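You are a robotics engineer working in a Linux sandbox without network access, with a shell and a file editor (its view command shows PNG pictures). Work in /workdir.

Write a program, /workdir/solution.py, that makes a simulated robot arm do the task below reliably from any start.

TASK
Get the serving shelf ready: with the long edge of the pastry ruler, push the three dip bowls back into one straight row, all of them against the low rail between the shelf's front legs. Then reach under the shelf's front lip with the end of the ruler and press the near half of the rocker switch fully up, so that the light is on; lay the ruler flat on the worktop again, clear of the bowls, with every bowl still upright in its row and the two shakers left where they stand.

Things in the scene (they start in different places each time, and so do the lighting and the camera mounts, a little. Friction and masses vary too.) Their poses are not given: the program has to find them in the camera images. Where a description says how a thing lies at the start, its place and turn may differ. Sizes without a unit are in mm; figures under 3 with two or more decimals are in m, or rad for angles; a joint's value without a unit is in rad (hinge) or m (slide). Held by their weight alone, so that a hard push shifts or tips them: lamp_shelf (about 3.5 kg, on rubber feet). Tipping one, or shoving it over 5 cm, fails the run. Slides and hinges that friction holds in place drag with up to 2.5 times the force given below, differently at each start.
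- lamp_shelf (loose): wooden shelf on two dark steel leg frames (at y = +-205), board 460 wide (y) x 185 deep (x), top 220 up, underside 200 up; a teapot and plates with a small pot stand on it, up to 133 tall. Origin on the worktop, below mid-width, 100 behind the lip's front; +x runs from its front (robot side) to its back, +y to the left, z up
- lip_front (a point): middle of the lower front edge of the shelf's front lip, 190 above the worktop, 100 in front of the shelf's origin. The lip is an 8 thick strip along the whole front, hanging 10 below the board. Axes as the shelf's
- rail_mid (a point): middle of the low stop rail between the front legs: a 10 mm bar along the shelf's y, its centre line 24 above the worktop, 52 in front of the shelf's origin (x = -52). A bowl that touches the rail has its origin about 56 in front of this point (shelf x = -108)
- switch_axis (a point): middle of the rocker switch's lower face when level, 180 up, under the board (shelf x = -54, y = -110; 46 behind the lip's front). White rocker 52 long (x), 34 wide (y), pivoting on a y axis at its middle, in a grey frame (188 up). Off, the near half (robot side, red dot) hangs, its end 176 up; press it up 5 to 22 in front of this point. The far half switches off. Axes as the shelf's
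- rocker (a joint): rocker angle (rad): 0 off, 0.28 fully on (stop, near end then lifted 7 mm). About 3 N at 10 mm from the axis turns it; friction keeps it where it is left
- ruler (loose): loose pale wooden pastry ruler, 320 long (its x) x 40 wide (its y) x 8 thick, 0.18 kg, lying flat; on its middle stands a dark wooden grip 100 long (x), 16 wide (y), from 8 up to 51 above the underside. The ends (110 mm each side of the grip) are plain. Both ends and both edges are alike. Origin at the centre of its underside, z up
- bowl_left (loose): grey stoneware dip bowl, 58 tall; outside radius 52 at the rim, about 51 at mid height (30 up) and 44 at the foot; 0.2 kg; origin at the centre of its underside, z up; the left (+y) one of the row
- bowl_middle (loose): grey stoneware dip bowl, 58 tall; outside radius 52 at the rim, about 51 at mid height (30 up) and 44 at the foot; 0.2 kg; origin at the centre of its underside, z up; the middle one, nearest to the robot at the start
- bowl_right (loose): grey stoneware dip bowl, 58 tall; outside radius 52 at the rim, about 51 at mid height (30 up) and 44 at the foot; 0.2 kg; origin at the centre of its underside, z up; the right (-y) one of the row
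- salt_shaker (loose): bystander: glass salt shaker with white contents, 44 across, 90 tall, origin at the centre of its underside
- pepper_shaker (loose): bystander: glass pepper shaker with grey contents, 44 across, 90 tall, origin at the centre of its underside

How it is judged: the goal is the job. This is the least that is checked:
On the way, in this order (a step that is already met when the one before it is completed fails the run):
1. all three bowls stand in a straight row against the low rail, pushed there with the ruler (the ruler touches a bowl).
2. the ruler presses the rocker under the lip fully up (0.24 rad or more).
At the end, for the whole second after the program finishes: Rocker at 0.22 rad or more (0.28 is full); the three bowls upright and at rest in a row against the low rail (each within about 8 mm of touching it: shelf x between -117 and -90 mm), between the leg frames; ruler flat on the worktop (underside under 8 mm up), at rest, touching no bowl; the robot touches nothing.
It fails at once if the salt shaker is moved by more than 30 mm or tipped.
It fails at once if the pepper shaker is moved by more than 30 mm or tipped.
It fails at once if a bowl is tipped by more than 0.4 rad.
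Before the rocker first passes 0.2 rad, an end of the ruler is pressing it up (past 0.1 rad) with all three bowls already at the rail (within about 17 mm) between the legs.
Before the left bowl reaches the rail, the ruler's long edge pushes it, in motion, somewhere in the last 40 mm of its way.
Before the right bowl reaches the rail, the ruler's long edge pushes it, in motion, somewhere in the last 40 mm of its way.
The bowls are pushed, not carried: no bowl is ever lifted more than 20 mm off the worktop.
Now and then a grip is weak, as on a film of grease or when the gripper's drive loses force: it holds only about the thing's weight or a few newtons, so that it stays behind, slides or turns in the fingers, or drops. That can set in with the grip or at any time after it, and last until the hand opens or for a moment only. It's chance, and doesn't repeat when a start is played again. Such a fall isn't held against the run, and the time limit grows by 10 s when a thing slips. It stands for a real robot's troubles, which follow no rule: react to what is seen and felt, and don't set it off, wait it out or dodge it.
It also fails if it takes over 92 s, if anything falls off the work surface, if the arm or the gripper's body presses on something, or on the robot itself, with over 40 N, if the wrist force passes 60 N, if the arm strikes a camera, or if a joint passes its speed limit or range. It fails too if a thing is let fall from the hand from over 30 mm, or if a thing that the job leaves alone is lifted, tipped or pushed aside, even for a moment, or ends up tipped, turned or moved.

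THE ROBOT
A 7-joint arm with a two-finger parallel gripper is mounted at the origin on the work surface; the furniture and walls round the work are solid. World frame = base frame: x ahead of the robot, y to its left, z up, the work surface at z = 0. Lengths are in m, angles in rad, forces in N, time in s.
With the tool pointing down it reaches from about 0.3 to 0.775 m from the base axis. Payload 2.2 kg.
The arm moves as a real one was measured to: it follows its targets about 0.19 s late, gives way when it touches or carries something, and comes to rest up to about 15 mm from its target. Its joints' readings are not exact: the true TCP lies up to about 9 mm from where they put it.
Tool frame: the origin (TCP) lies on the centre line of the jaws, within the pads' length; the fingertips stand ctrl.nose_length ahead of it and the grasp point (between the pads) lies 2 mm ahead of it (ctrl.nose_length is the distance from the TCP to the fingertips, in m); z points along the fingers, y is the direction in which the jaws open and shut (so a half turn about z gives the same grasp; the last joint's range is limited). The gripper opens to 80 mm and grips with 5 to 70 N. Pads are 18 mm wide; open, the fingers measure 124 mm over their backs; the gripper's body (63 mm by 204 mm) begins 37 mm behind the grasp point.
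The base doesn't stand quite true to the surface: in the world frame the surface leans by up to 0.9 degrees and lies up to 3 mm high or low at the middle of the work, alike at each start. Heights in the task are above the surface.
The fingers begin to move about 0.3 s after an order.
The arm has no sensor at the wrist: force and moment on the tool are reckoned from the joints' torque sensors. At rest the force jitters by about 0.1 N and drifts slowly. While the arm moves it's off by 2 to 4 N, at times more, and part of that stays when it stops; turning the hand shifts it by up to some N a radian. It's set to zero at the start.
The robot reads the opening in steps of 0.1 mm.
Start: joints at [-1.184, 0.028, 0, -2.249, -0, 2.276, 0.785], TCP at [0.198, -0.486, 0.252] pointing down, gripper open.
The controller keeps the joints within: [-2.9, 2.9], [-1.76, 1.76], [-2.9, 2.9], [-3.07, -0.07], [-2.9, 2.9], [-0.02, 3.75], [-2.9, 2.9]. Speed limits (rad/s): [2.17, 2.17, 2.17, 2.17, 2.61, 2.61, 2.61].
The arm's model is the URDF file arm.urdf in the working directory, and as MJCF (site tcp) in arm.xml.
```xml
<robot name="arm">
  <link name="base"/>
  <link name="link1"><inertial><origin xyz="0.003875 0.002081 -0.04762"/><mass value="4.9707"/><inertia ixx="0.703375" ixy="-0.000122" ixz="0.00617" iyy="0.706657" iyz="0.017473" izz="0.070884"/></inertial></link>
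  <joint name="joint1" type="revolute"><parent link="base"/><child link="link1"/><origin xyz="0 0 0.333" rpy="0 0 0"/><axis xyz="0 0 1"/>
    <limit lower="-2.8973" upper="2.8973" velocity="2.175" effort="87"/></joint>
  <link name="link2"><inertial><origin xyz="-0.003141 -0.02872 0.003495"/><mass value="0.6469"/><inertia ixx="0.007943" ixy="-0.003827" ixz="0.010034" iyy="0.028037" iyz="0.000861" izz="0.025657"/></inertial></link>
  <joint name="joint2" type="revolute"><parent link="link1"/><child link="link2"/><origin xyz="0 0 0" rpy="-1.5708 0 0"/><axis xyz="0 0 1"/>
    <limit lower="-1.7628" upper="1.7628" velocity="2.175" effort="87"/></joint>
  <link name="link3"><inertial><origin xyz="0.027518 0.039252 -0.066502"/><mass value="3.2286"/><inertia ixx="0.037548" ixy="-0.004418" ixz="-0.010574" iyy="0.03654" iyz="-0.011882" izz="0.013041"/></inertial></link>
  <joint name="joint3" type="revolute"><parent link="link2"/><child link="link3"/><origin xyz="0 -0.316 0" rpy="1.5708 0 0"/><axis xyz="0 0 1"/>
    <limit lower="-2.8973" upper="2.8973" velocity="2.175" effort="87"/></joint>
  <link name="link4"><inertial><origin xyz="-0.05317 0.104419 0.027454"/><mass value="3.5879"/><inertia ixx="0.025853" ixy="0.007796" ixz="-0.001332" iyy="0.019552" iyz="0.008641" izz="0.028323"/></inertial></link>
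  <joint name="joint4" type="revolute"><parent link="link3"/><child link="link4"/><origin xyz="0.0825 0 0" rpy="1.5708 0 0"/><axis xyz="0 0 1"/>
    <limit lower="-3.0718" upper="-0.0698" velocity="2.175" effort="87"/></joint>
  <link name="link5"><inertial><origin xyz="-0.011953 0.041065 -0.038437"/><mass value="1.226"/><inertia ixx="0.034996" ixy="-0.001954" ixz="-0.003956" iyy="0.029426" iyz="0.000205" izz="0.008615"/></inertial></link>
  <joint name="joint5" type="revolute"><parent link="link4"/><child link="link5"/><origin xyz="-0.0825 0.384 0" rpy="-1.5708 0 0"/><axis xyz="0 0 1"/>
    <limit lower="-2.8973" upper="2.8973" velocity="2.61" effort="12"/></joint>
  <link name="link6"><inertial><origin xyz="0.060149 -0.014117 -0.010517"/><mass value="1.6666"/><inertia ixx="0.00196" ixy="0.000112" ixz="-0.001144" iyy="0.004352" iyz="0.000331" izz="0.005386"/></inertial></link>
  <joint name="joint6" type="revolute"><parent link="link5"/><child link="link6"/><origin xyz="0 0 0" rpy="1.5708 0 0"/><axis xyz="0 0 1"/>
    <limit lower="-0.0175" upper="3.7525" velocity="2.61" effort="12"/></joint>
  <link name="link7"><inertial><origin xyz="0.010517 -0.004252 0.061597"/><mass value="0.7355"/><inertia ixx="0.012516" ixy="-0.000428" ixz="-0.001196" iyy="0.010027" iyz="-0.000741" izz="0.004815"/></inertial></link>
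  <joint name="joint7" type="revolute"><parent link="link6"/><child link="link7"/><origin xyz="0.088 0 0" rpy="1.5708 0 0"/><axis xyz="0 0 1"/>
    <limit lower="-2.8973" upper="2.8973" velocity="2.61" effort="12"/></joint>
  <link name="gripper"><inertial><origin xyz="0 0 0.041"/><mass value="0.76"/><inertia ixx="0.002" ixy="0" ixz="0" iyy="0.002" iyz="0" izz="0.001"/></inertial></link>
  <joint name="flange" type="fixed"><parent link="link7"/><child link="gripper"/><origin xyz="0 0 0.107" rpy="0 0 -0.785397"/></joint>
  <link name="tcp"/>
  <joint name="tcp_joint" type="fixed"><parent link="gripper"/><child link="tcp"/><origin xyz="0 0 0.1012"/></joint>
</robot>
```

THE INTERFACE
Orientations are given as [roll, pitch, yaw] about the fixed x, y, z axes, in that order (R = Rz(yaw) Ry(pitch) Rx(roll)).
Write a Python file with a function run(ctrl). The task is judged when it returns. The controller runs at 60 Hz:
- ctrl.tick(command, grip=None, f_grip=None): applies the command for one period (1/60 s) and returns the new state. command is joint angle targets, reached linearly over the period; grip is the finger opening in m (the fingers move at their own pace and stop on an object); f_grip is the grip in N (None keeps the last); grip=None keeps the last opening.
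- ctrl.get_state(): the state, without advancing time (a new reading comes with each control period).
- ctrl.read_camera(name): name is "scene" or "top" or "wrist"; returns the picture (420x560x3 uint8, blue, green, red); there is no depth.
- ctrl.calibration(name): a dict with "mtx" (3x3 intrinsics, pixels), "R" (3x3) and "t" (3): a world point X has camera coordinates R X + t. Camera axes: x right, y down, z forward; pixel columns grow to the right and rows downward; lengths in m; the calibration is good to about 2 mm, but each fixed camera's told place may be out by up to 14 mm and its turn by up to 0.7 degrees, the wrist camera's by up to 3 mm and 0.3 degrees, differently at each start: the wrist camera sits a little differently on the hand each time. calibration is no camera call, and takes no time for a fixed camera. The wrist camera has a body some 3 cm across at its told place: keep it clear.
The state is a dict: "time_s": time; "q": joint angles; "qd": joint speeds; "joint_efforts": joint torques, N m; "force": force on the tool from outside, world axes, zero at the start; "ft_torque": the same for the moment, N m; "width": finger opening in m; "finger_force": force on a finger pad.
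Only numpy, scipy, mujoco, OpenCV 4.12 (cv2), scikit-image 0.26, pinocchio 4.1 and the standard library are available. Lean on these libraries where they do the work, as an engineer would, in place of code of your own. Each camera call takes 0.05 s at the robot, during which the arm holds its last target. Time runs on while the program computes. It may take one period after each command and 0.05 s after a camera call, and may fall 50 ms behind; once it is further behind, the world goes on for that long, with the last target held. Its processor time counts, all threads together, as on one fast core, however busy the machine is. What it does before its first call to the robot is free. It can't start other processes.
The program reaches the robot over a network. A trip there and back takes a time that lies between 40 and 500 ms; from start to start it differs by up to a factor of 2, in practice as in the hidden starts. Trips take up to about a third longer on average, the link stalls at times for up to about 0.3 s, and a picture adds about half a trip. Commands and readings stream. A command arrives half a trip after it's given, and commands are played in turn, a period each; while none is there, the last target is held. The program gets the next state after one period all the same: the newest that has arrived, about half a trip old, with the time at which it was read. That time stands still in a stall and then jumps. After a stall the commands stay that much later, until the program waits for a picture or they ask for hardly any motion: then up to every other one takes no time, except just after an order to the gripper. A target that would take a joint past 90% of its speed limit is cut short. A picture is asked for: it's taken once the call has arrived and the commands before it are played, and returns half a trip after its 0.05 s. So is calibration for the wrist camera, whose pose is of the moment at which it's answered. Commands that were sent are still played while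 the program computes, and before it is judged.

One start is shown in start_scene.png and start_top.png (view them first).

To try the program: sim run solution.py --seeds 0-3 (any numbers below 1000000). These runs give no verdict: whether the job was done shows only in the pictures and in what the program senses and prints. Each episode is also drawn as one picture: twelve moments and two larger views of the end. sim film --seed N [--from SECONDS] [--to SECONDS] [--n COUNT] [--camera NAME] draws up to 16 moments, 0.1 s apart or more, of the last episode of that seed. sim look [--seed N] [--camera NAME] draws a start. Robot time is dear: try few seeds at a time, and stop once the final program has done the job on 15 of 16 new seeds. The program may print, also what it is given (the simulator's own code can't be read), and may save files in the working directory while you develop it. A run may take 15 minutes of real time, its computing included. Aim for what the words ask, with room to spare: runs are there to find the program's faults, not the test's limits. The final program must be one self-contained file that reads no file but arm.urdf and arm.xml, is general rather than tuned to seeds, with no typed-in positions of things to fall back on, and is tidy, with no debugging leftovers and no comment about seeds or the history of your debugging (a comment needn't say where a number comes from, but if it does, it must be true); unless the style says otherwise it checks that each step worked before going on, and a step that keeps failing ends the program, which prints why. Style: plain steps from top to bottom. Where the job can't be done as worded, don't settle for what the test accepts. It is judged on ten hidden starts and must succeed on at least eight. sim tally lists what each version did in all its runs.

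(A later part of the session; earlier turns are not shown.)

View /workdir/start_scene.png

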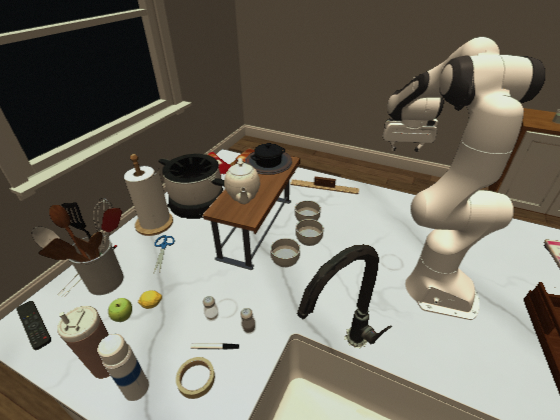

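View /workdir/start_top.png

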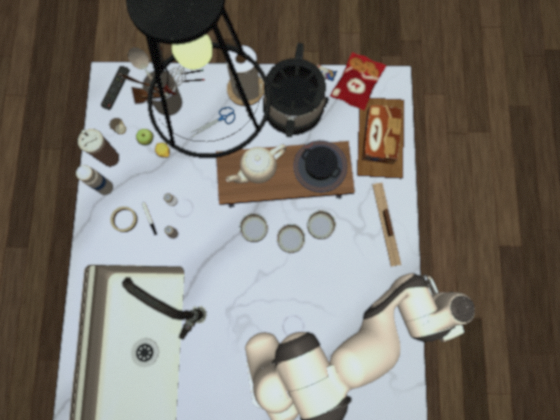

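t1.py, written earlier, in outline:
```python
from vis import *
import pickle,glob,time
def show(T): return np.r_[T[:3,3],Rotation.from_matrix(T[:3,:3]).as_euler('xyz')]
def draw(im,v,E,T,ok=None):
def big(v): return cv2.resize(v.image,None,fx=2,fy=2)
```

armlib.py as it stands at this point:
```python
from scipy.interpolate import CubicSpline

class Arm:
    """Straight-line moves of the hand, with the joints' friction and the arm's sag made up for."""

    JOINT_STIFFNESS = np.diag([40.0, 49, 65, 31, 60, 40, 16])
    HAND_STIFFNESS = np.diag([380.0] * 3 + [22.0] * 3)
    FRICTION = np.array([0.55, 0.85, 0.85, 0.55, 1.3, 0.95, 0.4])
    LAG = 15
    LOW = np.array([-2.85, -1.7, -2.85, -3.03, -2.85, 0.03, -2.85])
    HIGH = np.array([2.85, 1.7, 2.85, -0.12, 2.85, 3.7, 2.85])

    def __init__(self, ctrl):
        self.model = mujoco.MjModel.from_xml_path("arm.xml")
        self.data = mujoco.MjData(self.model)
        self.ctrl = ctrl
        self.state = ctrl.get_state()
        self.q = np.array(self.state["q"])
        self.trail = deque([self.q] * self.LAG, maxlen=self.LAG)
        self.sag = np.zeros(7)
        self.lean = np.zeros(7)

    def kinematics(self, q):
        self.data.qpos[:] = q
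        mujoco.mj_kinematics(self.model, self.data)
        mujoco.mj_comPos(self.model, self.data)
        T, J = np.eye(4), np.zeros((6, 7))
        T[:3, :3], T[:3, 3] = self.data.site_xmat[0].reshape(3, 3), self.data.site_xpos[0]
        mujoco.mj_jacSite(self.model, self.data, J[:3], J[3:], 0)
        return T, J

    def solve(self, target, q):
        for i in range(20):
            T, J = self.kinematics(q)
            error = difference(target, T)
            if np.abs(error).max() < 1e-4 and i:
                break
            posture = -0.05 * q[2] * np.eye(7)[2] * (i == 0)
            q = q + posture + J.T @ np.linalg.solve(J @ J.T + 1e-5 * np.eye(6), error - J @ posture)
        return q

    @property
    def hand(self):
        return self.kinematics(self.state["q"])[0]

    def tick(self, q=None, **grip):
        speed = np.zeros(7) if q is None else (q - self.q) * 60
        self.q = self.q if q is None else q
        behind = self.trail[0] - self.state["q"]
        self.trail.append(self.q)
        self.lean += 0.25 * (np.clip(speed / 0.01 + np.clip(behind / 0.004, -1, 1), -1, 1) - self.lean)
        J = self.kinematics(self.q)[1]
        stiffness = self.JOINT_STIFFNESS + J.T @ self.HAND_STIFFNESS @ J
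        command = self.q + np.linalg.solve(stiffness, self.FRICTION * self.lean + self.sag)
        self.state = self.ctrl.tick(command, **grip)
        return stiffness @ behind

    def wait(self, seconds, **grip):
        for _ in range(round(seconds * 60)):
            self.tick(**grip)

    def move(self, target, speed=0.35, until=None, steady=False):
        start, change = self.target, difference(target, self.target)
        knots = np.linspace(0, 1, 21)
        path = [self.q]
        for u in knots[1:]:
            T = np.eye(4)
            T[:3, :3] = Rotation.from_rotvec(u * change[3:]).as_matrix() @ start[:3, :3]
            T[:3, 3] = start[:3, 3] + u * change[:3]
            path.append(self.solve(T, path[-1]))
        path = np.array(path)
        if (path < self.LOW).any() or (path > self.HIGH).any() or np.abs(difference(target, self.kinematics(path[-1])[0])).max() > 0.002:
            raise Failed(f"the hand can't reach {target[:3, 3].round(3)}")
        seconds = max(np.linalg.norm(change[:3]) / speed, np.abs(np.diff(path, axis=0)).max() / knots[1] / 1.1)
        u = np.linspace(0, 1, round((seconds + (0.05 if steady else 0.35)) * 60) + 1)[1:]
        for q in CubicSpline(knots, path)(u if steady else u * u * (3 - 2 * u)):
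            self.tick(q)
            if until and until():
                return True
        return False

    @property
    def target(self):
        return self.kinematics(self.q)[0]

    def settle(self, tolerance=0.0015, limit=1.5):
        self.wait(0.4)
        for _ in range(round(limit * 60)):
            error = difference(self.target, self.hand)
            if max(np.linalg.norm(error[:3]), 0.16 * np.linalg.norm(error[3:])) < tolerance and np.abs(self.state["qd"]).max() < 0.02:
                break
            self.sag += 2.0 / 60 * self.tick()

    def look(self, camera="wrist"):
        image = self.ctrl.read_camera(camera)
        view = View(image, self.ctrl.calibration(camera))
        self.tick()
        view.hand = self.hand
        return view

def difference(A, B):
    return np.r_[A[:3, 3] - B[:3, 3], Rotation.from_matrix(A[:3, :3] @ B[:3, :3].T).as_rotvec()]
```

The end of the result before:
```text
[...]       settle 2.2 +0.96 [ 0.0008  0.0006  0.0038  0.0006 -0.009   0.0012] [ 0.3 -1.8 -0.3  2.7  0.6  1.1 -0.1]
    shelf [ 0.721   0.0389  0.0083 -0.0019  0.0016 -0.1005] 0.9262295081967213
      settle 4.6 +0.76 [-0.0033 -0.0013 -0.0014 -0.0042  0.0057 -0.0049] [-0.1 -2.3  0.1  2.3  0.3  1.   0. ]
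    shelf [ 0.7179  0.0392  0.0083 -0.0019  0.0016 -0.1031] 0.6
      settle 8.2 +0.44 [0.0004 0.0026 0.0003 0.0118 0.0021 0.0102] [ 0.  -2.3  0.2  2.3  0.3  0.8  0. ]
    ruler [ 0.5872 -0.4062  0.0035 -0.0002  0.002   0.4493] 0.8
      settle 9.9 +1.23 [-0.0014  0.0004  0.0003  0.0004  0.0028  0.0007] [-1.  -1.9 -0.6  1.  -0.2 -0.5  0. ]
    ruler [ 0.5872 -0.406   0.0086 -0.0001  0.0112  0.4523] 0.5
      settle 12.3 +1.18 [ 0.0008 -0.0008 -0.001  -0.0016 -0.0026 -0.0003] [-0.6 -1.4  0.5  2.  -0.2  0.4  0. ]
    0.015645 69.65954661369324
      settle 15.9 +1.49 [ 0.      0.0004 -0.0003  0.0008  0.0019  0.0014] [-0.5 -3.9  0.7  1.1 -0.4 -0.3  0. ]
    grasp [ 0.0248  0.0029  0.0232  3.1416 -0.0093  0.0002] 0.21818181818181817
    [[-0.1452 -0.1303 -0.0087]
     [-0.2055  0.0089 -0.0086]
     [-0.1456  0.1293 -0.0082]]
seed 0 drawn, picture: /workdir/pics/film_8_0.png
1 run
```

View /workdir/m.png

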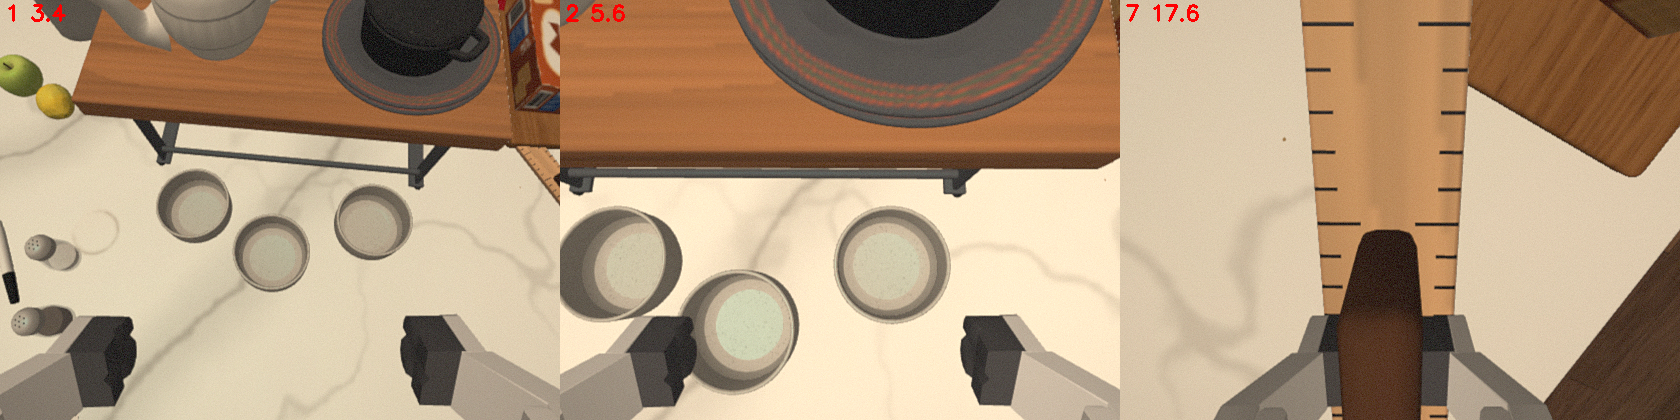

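```bash
cd /workdir; mkdir -p tops; for s in $(seq 10 49); do f=$(sim look --seed $s --camera top | cut -d' ' -f2); mv $f tops/$s.png; done
cat > t3.py <<'E'
from t1 import *
im,log=pickle.load(open('d/r_57674.pk','rb')); cal=im[0][1]
L=[]
for s in range(10,50):
    v=View(cv2.imread(f'tops/{s}.png'),cal)
    r,sc=search_ruler(v,pose(.45,-.15,.008),(.7,1.0),.005); b,sb=find_bowls(v,pose(.55,0,.058),(.4,.6))
    print(s,show(r)[[0,1,5]],round(sc,2),b[:,:2].ravel().round(3),round(sb,2))
    i=big(v); draw(i,v,PLATE[::4],r); drawb(i,v,b); L.append(cv2.resize(i[160:660,260:900],None,fx=.6,fy=.6,interpolation=3))
cv2.imwrite('m.png',np.vstack([np.hstack(L[i:i+5]) for i in range(0,40,5)]))
E
python3 t3.py
```

View /workdir/m.png

```text
10 [ 0.4684 -0.2863  2.5307] 0.37 [ 0.555 -0.112  0.503  0.009  0.55   0.11 ] 0.65
11 [ 0.5574 -0.4235  0.2618] 0.36 [0.481 0.015 0.455 0.145 0.498 0.263] 0.58
12 [ 0.5779 -0.2543  0.5236] 0.4 [0.49  0.05  0.478 0.18  0.522 0.279] 0.42
13 [ 0.4054 -0.2748  1.0472] 0.39 [0.517 0.056 0.498 0.186 0.527 0.299] 0.39
14 [ 0.5301 -0.2886  1.2217] 0.39 [0.586 0.002 0.524 0.112 0.566 0.234] 0.63
15 [ 0.2872 -0.4095  0.5236] 0.23 [ 0.528 -0.04   0.498  0.086  0.564  0.179] 0.59
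16 [ 0.5694 -0.3353  2.1817] 0.38 [0.5   0.009 0.464 0.13  0.529 0.228] 0.74
17 [ 0.47   -0.321   0.0873] 0.39 [ 0.507 -0.105  0.48  -0.002  0.515  0.122] 0.62
18 [ 0.536  -0.2967  1.4835] 0.38 [0.535 0.052 0.49  0.162 0.57  0.274] 0.53
19 [ 0.3943 -0.2913  3.0543] 0.38 [ 0.588 -0.078  0.555  0.049  0.609  0.156] 0.67
20 [ 0.496  -0.3315  0.9599] 0.28 [0.531 0.04  0.493 0.166 0.53  0.274] 0.48
21 [ 0.4832 -0.4032  3.0543] 0.43 [ 0.581 -0.074  0.542  0.058  0.598  0.174] 0.67
22 [ 0.3445 -0.261   1.6581] 0.4 [ 0.514 -0.064  0.46   0.057  0.513  0.182] 0.7
23 [ 0.4171 -0.2096  0.1745] 0.38 [ 0.541 -0.07   0.52   0.049  0.573  0.17 ] 0.67
24 [ 0.5475 -0.329   1.4835] 0.41 [0.545 0.01  0.488 0.144 0.534 0.255] 0.59
25 [ 0.4134 -0.22    3.0543] 0.39 [ 0.505 -0.125  0.454 -0.02   0.488  0.098] 0.69
26 [ 0.4096 -0.3156  2.2689] 0.41 [ 0.528 -0.164  0.465 -0.053  0.52   0.071] 0.63
27 [ 0.4711 -0.3291  0.    ] 0.43 [ 0.575 -0.119  0.516  0.     0.584  0.112] 0.72
28 [ 0.5244 -0.2525  1.1345] 0.4 [0.547 0.036 0.496 0.17  0.532 0.277] 0.49
29 [ 0.5155 -0.4173  3.0543] 0.42 [0.475 0.048 0.411 0.159 0.463 0.265] 0.52
30 [ 0.4485 -0.4157  2.9671] 0.39 [ 0.565 -0.144  0.503 -0.023  0.561  0.1  ] 0.68
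31 [ 0.4395 -0.3255  0.4363] 0.42 [ 0.616 -0.09   0.566  0.027  0.604  0.14 ] 0.72
32 [ 0.5437 -0.2698  0.7854] 0.39 [0.539 0.055 0.495 0.162 0.541 0.287] 0.44
33 [ 0.3807 -0.3149  2.3562] 0.42 [ 0.504 -0.116  0.483  0.009  0.553  0.114] 0.64
34 [ 0.5304 -0.265   0.6109] 0.38 [0.59  0.    0.527 0.131 0.566 0.247] 0.62
35 [ 0.5474 -0.412   0.3491] 0.3 [ 0.541 -0.156  0.469 -0.035  0.484  0.069] 0.58
36 [ 0.355  -0.4188  0.4363] 0.3 [ 0.544 -0.069  0.494  0.037  0.559  0.156] 0.66
37 [ 0.4416 -0.2801  1.3963] 0.41 [ 0.566 -0.025  0.516  0.09   0.557  0.216] 0.68
38 [ 0.3702 -0.2794  0.8727] 0.41 [ 0.566 -0.069  0.516  0.049  0.584  0.155] 0.67
39 [ 0.5408 -0.3261  1.8326] 0.38 [0.56  0.008 0.544 0.136 0.598 0.249] 0.62
40 [ 0.458  -0.4247  0.3491] 0.38 [ 0.537 -0.088  0.519  0.052  0.596  0.159] 0.67
41 [ 0.3902 -0.3182  1.5708] 0.36 [ 0.504 -0.079  0.452  0.039  0.505  0.155] 0.69
42 [ 0.386  -0.3144  2.7925] 0.36 [ 0.533 -0.121  0.476 -0.01   0.519  0.117] 0.62
43 [ 0.4416 -0.3437  2.5307] 0.43 [ 0.538 -0.137  0.486 -0.02   0.526  0.097] 0.65
44 [ 0.4597 -0.2642  2.3562] 0.43 [0.552 0.038 0.484 0.144 0.505 0.266] 0.53
45 [ 0.4505 -0.3364  2.0071] 0.4 [ 0.547 -0.153  0.48  -0.038  0.518  0.086] 0.74
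46 [ 0.399  -0.3982  0.6109] 0.31 [ 0.576 -0.093  0.515  0.038  0.572  0.145] 0.66
47 [ 0.5415 -0.3689  0.3491] 0.47 [ 0.552 -0.113  0.519 -0.001  0.598  0.109] 0.61
48 [ 0.3876 -0.2259  0.1745] 0.36 [ 0.499 -0.02   0.449  0.089  0.484  0.222] 0.75
49 [ 0.367  -0.3597  2.8798] 0.38 [ 0.545 -0.067  0.504  0.04   0.557  0.154] 0.65
```

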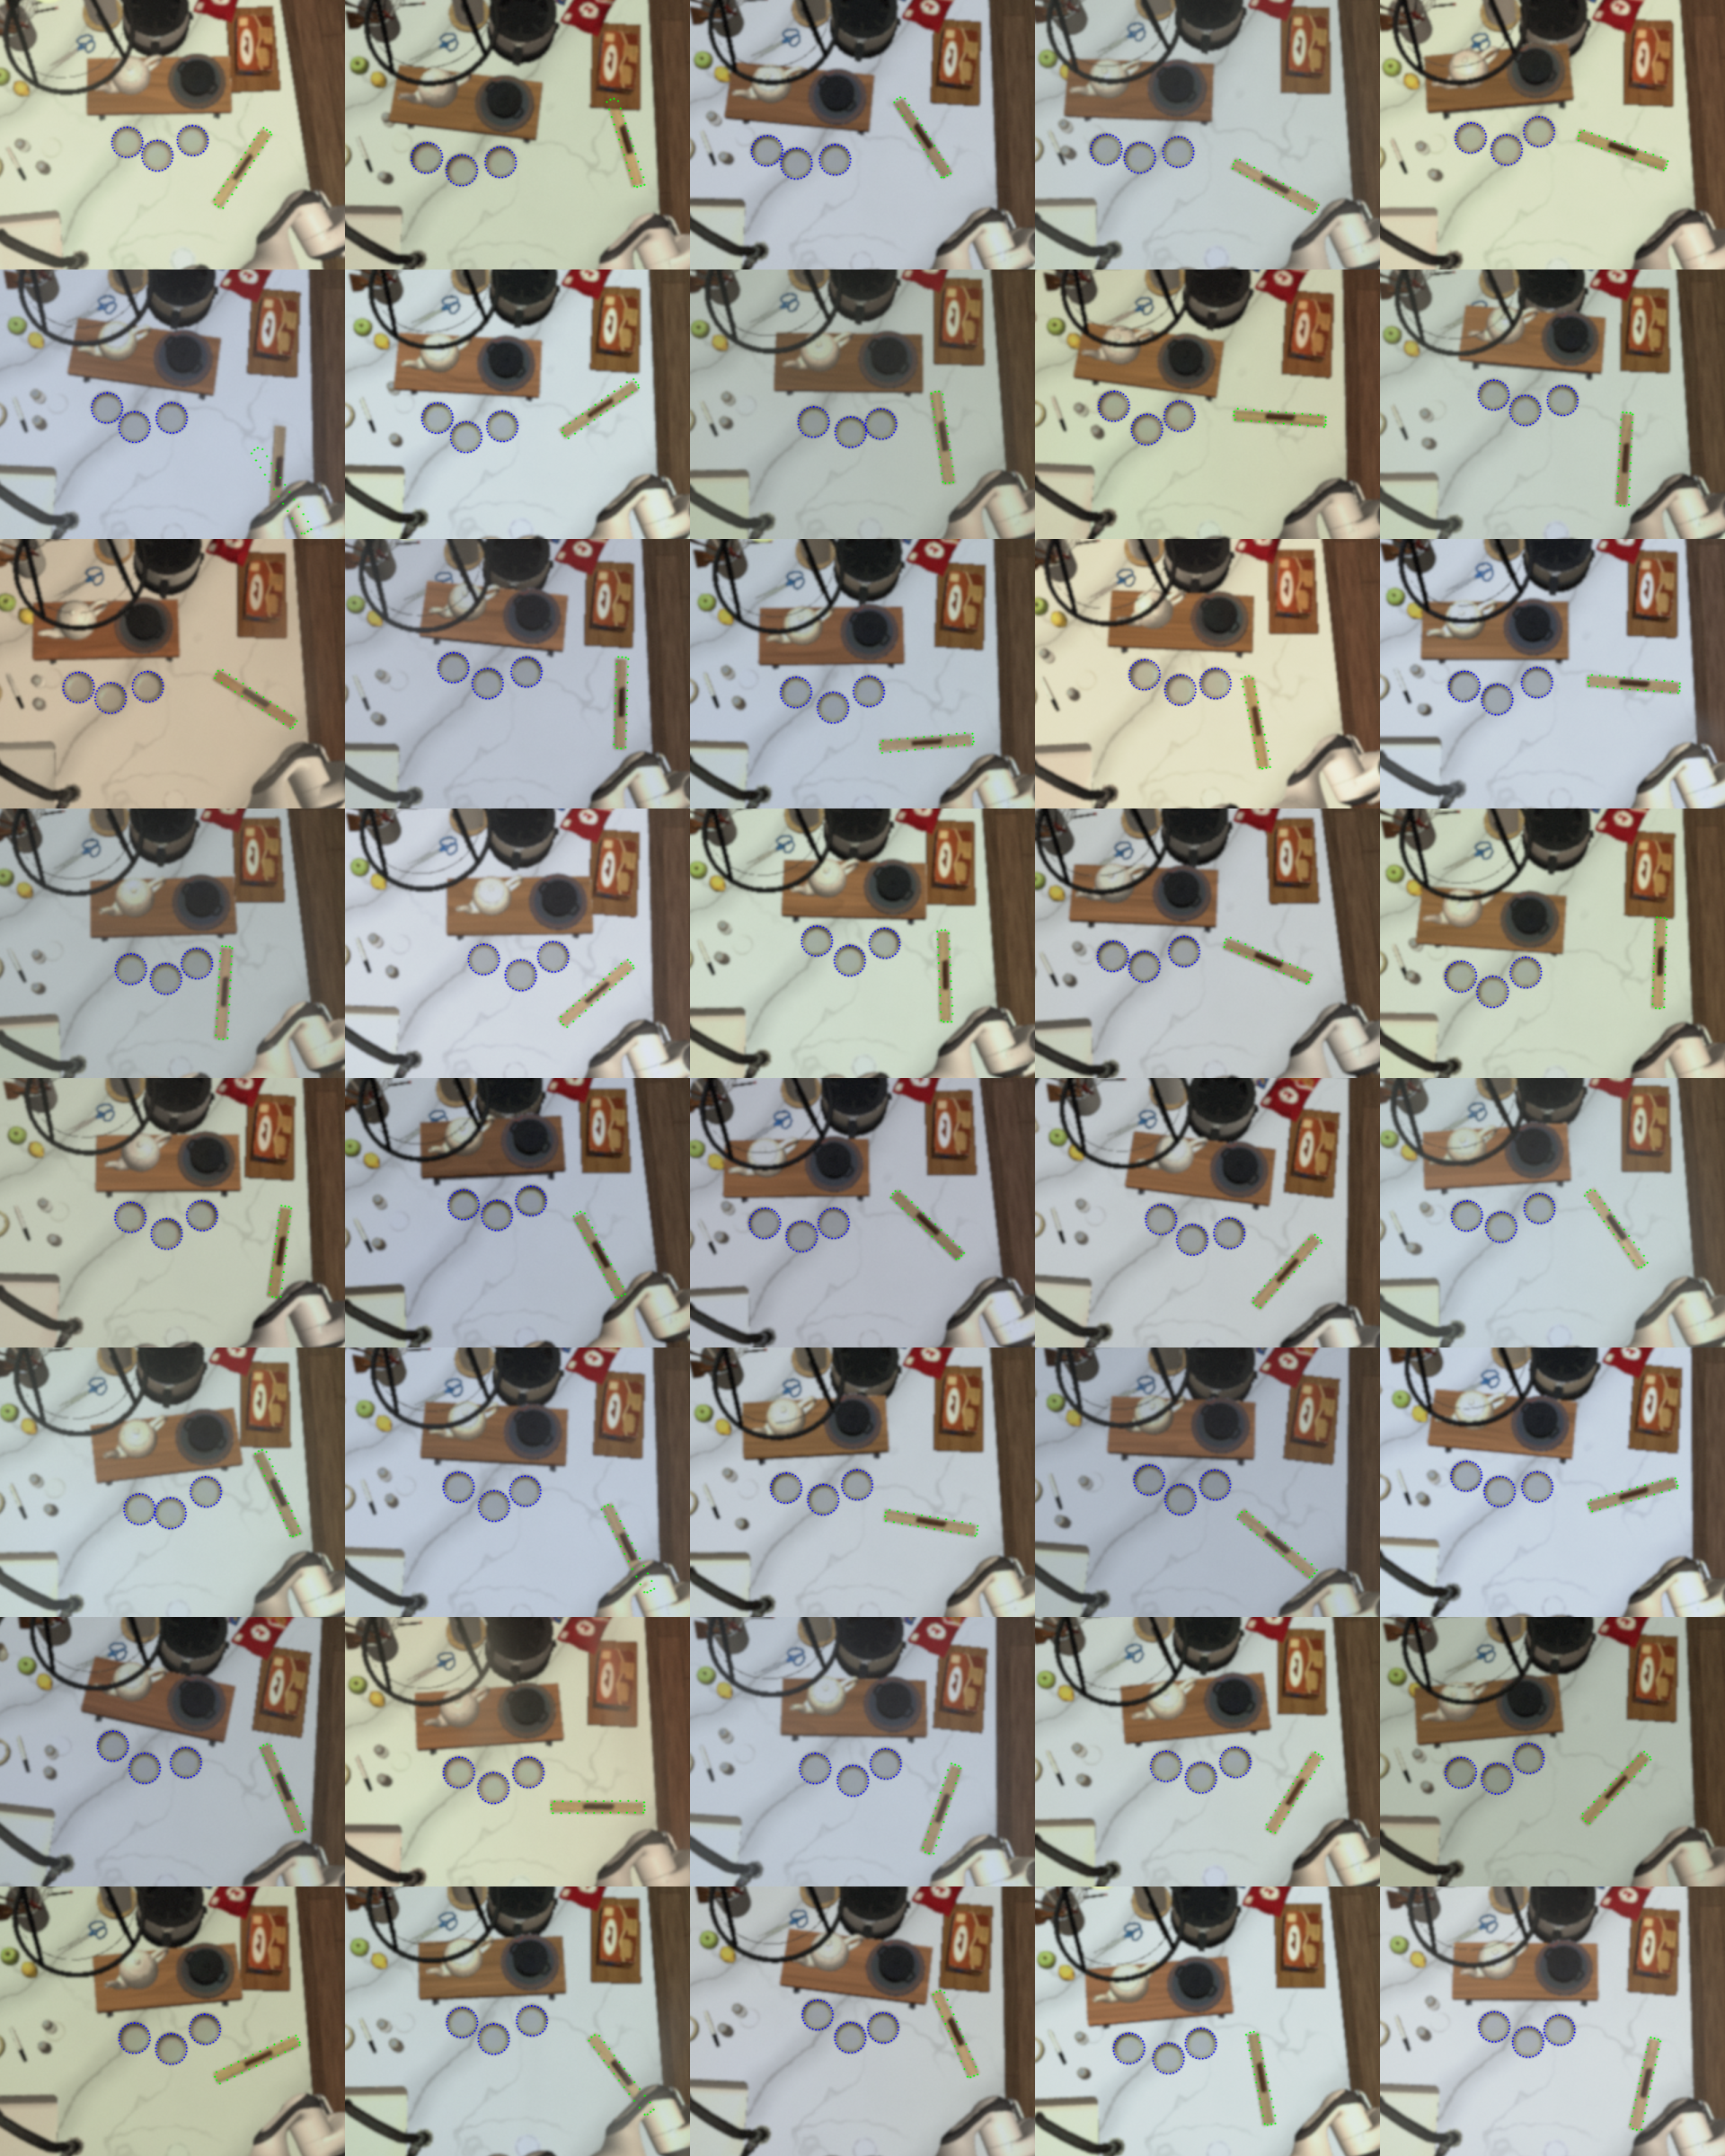

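```bash
cd /workdir; cat > t4.py <<'E'
exec(open('vis.py').read()); from collections import deque
exec(open('armlib.py').read().replace("posture = -0.05 * q[2] * np.eye(7)[2] * (i == 0)","posture = -0.15 * q * [0, 0, 1, 0, 1, 0, 0] * (i == 0)"))
np.set_printoptions(precision=2,suppress=True,linewidth=150)
class C:
    def get_state(s): return dict(q=np.array([-1.184,0.028,0,-2.249,0,2.276,.785]))
FLIP=pose(roll=np.pi); G=pose(.025,0,.033)@FLIP
rng=np.random.default_rng(0); Arm.LOW=Arm.LOW-1; Arm.HIGH=Arm.HIGH+1
st={}
for k in range(100):
    a=Arm(C()); rec=[]
    def tk(q): a.q=q; rec.append(q)
    a.tick=tk
    sh=pose(rng.uniform(.64,.78),rng.uniform(-.06,.18),yaw=rng.uniform(-.15,.15)); r=pose(rng.uniform(.33,.6),rng.uniform(-.43,-.21),yaw=rng.uniform(-1.4,1.74))
    P=dict(survey=sh@pose(-.315,0,.45,pitch=-.68)@FLIP, close=sh@pose(-.15,-.11,.29,pitch=-.34)@FLIP, hover=r@pose(-.04,0,.3,pitch=-.34)@FLIP,grasp=r@G,lift=r@pose(z=.08)@G,
      stage=sh@pose(-.3,-.1,.09,yaw=np.pi/2)@G,
      start=sh@pose(-.305,0,.023,pitch=-.1)@pose(yaw=np.pi/2)@G,end=sh@pose(-.165,0,.023,pitch=-.25)@pose(yaw=np.pi/2)@G,
      check=sh@pose(-.25,.03,.16,yaw=np.pi/2)@G,pre=sh@pose(-.29,-.11,.14,pitch=-.06)@G,press=sh@pose(-.23,-.11,.17,pitch=-.06)@G)
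    for n,T in P.items():
        rec.clear(); a.move(T); R=np.array(rec); st.setdefault(n,[]).append((R.min(0),R.max(0),len(R)/60))
for n,v in st.items(): print(n.ljust(7),np.min([x[0] for x in v],0),np.max([x[1] for x in v],0),max(x[2] for x in v))
import pickle
im,log=pickle.load(open('d/r_57674.pk','rb')); v=View(*im[0][:2])
def back(u,z):
    T=inv(v.from_world); d=T[:3,:3]@inv(v.K)@np.r_[u,1]; return T[:3,3]+d*(z-T[2,3])/d[2]
print(back([200,318],0),back([185,334],.08),back([165,310],.28),back([131,290],.2))
E
python3 t4.py
```

```text
survey  [-1.18 -1.27 -0.04 -2.96 -0.04  2.2   0.15] [ 0.03  0.03  0.68 -2.25  0.38  2.66  1.42] 2.566666666666667
close   [-0.29 -1.2  -0.19 -2.87 -0.26  2.35  0.12] [ 0.09  0.22  0.68 -1.99  0.38  2.69  1.44] 1.2833333333333334
hover   [-0.86 -0.57 -0.56 -2.79 -0.39  1.64 -1.76] [ 0.11  0.64  0.21 -1.22  0.45  2.66  2.12] 3.8333333333333335
grasp   [-0.88 -0.57 -0.52 -2.8  -0.39  1.64 -1.76] [-0.17  0.94  0.21 -1.23  0.45  2.98  2.12] 1.3666666666666667
lift    [-0.83  0.04 -0.09 -2.71 -0.1   2.24 -1.52] [-0.3   0.94  0.07 -1.41  0.15  2.98  1.74] 0.6166666666666667
stage   [-0.83 -0.17 -0.03 -2.93 -0.13  2.24 -1.49] [ 0.21  0.79  0.36 -1.45  0.08  2.77  1.74] 2.7666666666666666
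start   [-0.6  -0.17 -0.19 -2.94 -0.44  2.62 -1.3 ] [ 0.58  0.43  0.36 -2.34  0.14  3.18  0.07] 1.5666666666666667
end     [-0.32  0.15 -0.24 -2.93 -0.43  2.85 -1.17] [ 0.64  0.65  0.18 -2.    0.13  3.21  0.07] 0.8666666666666667
check   [-0.25 -0.22 -0.24 -2.72 -0.14  2.35 -1.08] [ 0.63  0.65  0.16 -2.    0.05  3.21 -0.09] 1.05
pre     [-0.4  -0.28 -0.14 -2.86 -0.06  2.35 -0.98] [ 0.55  0.3   0.07 -2.05  0.08  2.65  1.17] 1.6
press   [-0.4  -0.28 -0.14 -2.86 -0.06  2.39  0.19] [ 0.35  0.28  0.01 -2.05  0.08  2.65  1.17] 0.5666666666666667
[0.17 0.28 0.  ] [0.12 0.32 0.08] [0.2  0.35 0.28] [0.27 0.48 0.2 ]
```

```bash
cd /workdir; cat > t5.py <<'E'
from t1 import *
def legs(g): return np.concatenate([np.r_[edge([g[0], s*(.205+g[2]), 0.045], [g[0], s*(.205+g[2]), 0.10], -X+s*Y*.5, 8),edge([g[1], s*(.205-g[2]), 0.045], [g[1], s*(.205-g[2]), 0.10], X-s*Y*.5, 8)] for s in (-1,1)])
im,log=pickle.load(open('d/r_57674.pk','rb')); Vs=[View(*im[1][:2])]; SS=[]
for f in sorted(glob.glob('d/s_*')):
    S=pickle.load(open(f,'rb'))[0]; Vs+=[View(*S[k][:2]) for k in 'B']; SS.append(S)
g=[-.064,-.040,.003]; out=[]
for i,v in enumerate(Vs):
    b,s=find_bowls(v,pose(.55,0,.058),(.4,.7)); sh=search_shelf(v,b); E=np.r_[RAIL,LIP,legs(g)]
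    sh,ok=fit_edges(v,v.dark,E,sh,[.01,.01,.01,.01,.01,.03],(12,5,2,2)); print(show(sh),ok.mean(),ok[-44:]*1)
    p,n=outline(v,E[-44:],sh); o=np.arange(-4,4.1,.25); pr=sample(v.dark,p[:,None]+o[:,None]*n[:,None]); e=o[2:-2][np.nan_to_num(pr[:,:-4]-pr[:,4:]).argmax(1)]
    print(e[:12],np.median(e[12:].reshape(4,8),axis=1))
    if i:
        b,s=find_bowls(v,sh@pose(-.16,0,.058),(.3,.5)); print(apply(inv(sh),b).ravel())
        w=View(*SS[i-1]['scene'][:2]); E=np.r_[RAIL,LIP[:50],LIP[50:56]]
        s2,ok=fit_edges(w,w.dark,E,sh,[.02,.02,.01,.005,.005,.02],(8,4,2,2)); print('scene',show(inv(sh)@s2),ok.mean())
        b,s=find_bowls(w,s2@pose(-.16,0,.058),(.3,.5)); print(apply(inv(s2),b).ravel(),s)
        ib=big(w); draw(ib,w,E,s2,ok); drawb(ib,w,b); out.append(cv2.resize(ib[280:600,380:700],None,fx=2,fy=2))
cv2.imwrite('m.png',np.hstack(out))
E
python3 t5.py
```

View /workdir/m.png

```text
[ 0.721   0.0378  0.0081 -0.0094  0.0015 -0.1047] 0.9025974025974026 [1 1 1 1 0 0 1 1 1 0 0 0 1 1 1 1 1 1 1 1 0 0 1 1 1 1 0 0 1 1 1 1 1 1 1 1 1 1 1 1 1 1 0 0]
[ 0.5   0.5   0.25  0.    0.25  3.    0.    0.25 -0.5   3.5   1.75  1.  ] [-0.25  -1.625 -0.75  -1.   ]
[ 0.7483  0.0053  0.0063 -0.0067  0.0089  0.1215] 0.8896103896103896 [1 1 1 1 1 1 0 0 0 0 0 0 1 1 1 1 1 1 1 1 1 1 1 1 1 1 1 1 1 1 1 1 1 1 1 1 1 1 1 1 1 1 1 1]
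[ 0.25  0.25  0.    0.    0.   -0.5  -3.5  -3.5  -3.5  -3.5  -3.5  -3.5 ] [-0.375 -1.125 -1.125 -0.5  ]
[-0.1661 -0.1115  0.     -0.2073 -0.0066  0.     -0.1661  0.1183  0.    ]
scene [ 0.0024  0.0265 -0.0016 -0.0002 -0.0001 -0.01  ] 0.9051724137931034
[-0.164  -0.1127 -0.     -0.2026 -0.0117 -0.     -0.1632  0.1158 -0.    ] 0.5219656
[ 0.719   0.0368  0.0033 -0.0119  0.0063 -0.1066] 0.9090909090909091 [0 0 0 0 0 0 1 1 1 1 1 1 1 1 1 1 1 1 1 1 1 1 0 0 1 1 1 0 1 1 1 1 1 1 1 1 1 1 1 1 1 1 1 0]
[-3.5  -3.5  -3.5  -3.5  -3.5  -3.5   0.25  0.    0.   -0.25 -0.25  0.  ] [-0.25 -1.5  -0.5  -1.25]
[-0.1481 -0.1288  0.     -0.2069  0.0075  0.     -0.1487  0.1267  0.    ]
scene [-0.0207  0.0266  0.0041  0.0004  0.0058 -0.0216] 0.9568965517241379
[-0.1483 -0.1399  0.     -0.2053 -0.006   0.     -0.148   0.1116  0.    ] 0.6295824
[ 0.7259  0.044   0.0017 -0.0163  0.0056 -0.0947] 0.922077922077922 [0 0 0 0 0 0 1 1 1 1 1 1 1 1 1 1 1 1 1 1 1 1 1 0 1 1 1 1 1 1 1 1 1 1 1 1 1 1 1 1 1 1 1 0]
[-3.5  -3.5  -3.5  -3.5  -3.5  -3.5   0.25  0.25 -0.25 -0.25 -0.25 -0.25] [-0.25  -1.375 -0.25  -1.5  ]
[-0.1637 -0.1161  0.     -0.2119  0.0019 -0.     -0.1565  0.123  -0.    ]
scene [-0.0186  0.0085 -0.0014  0.0002  0.0002 -0.0133] 0.896551724137931
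[-0.1611 -0.0842 -0.     -0.2294  0.0586 -0.     -0.1556  0.1478 -0.    ] 0.60395604
```

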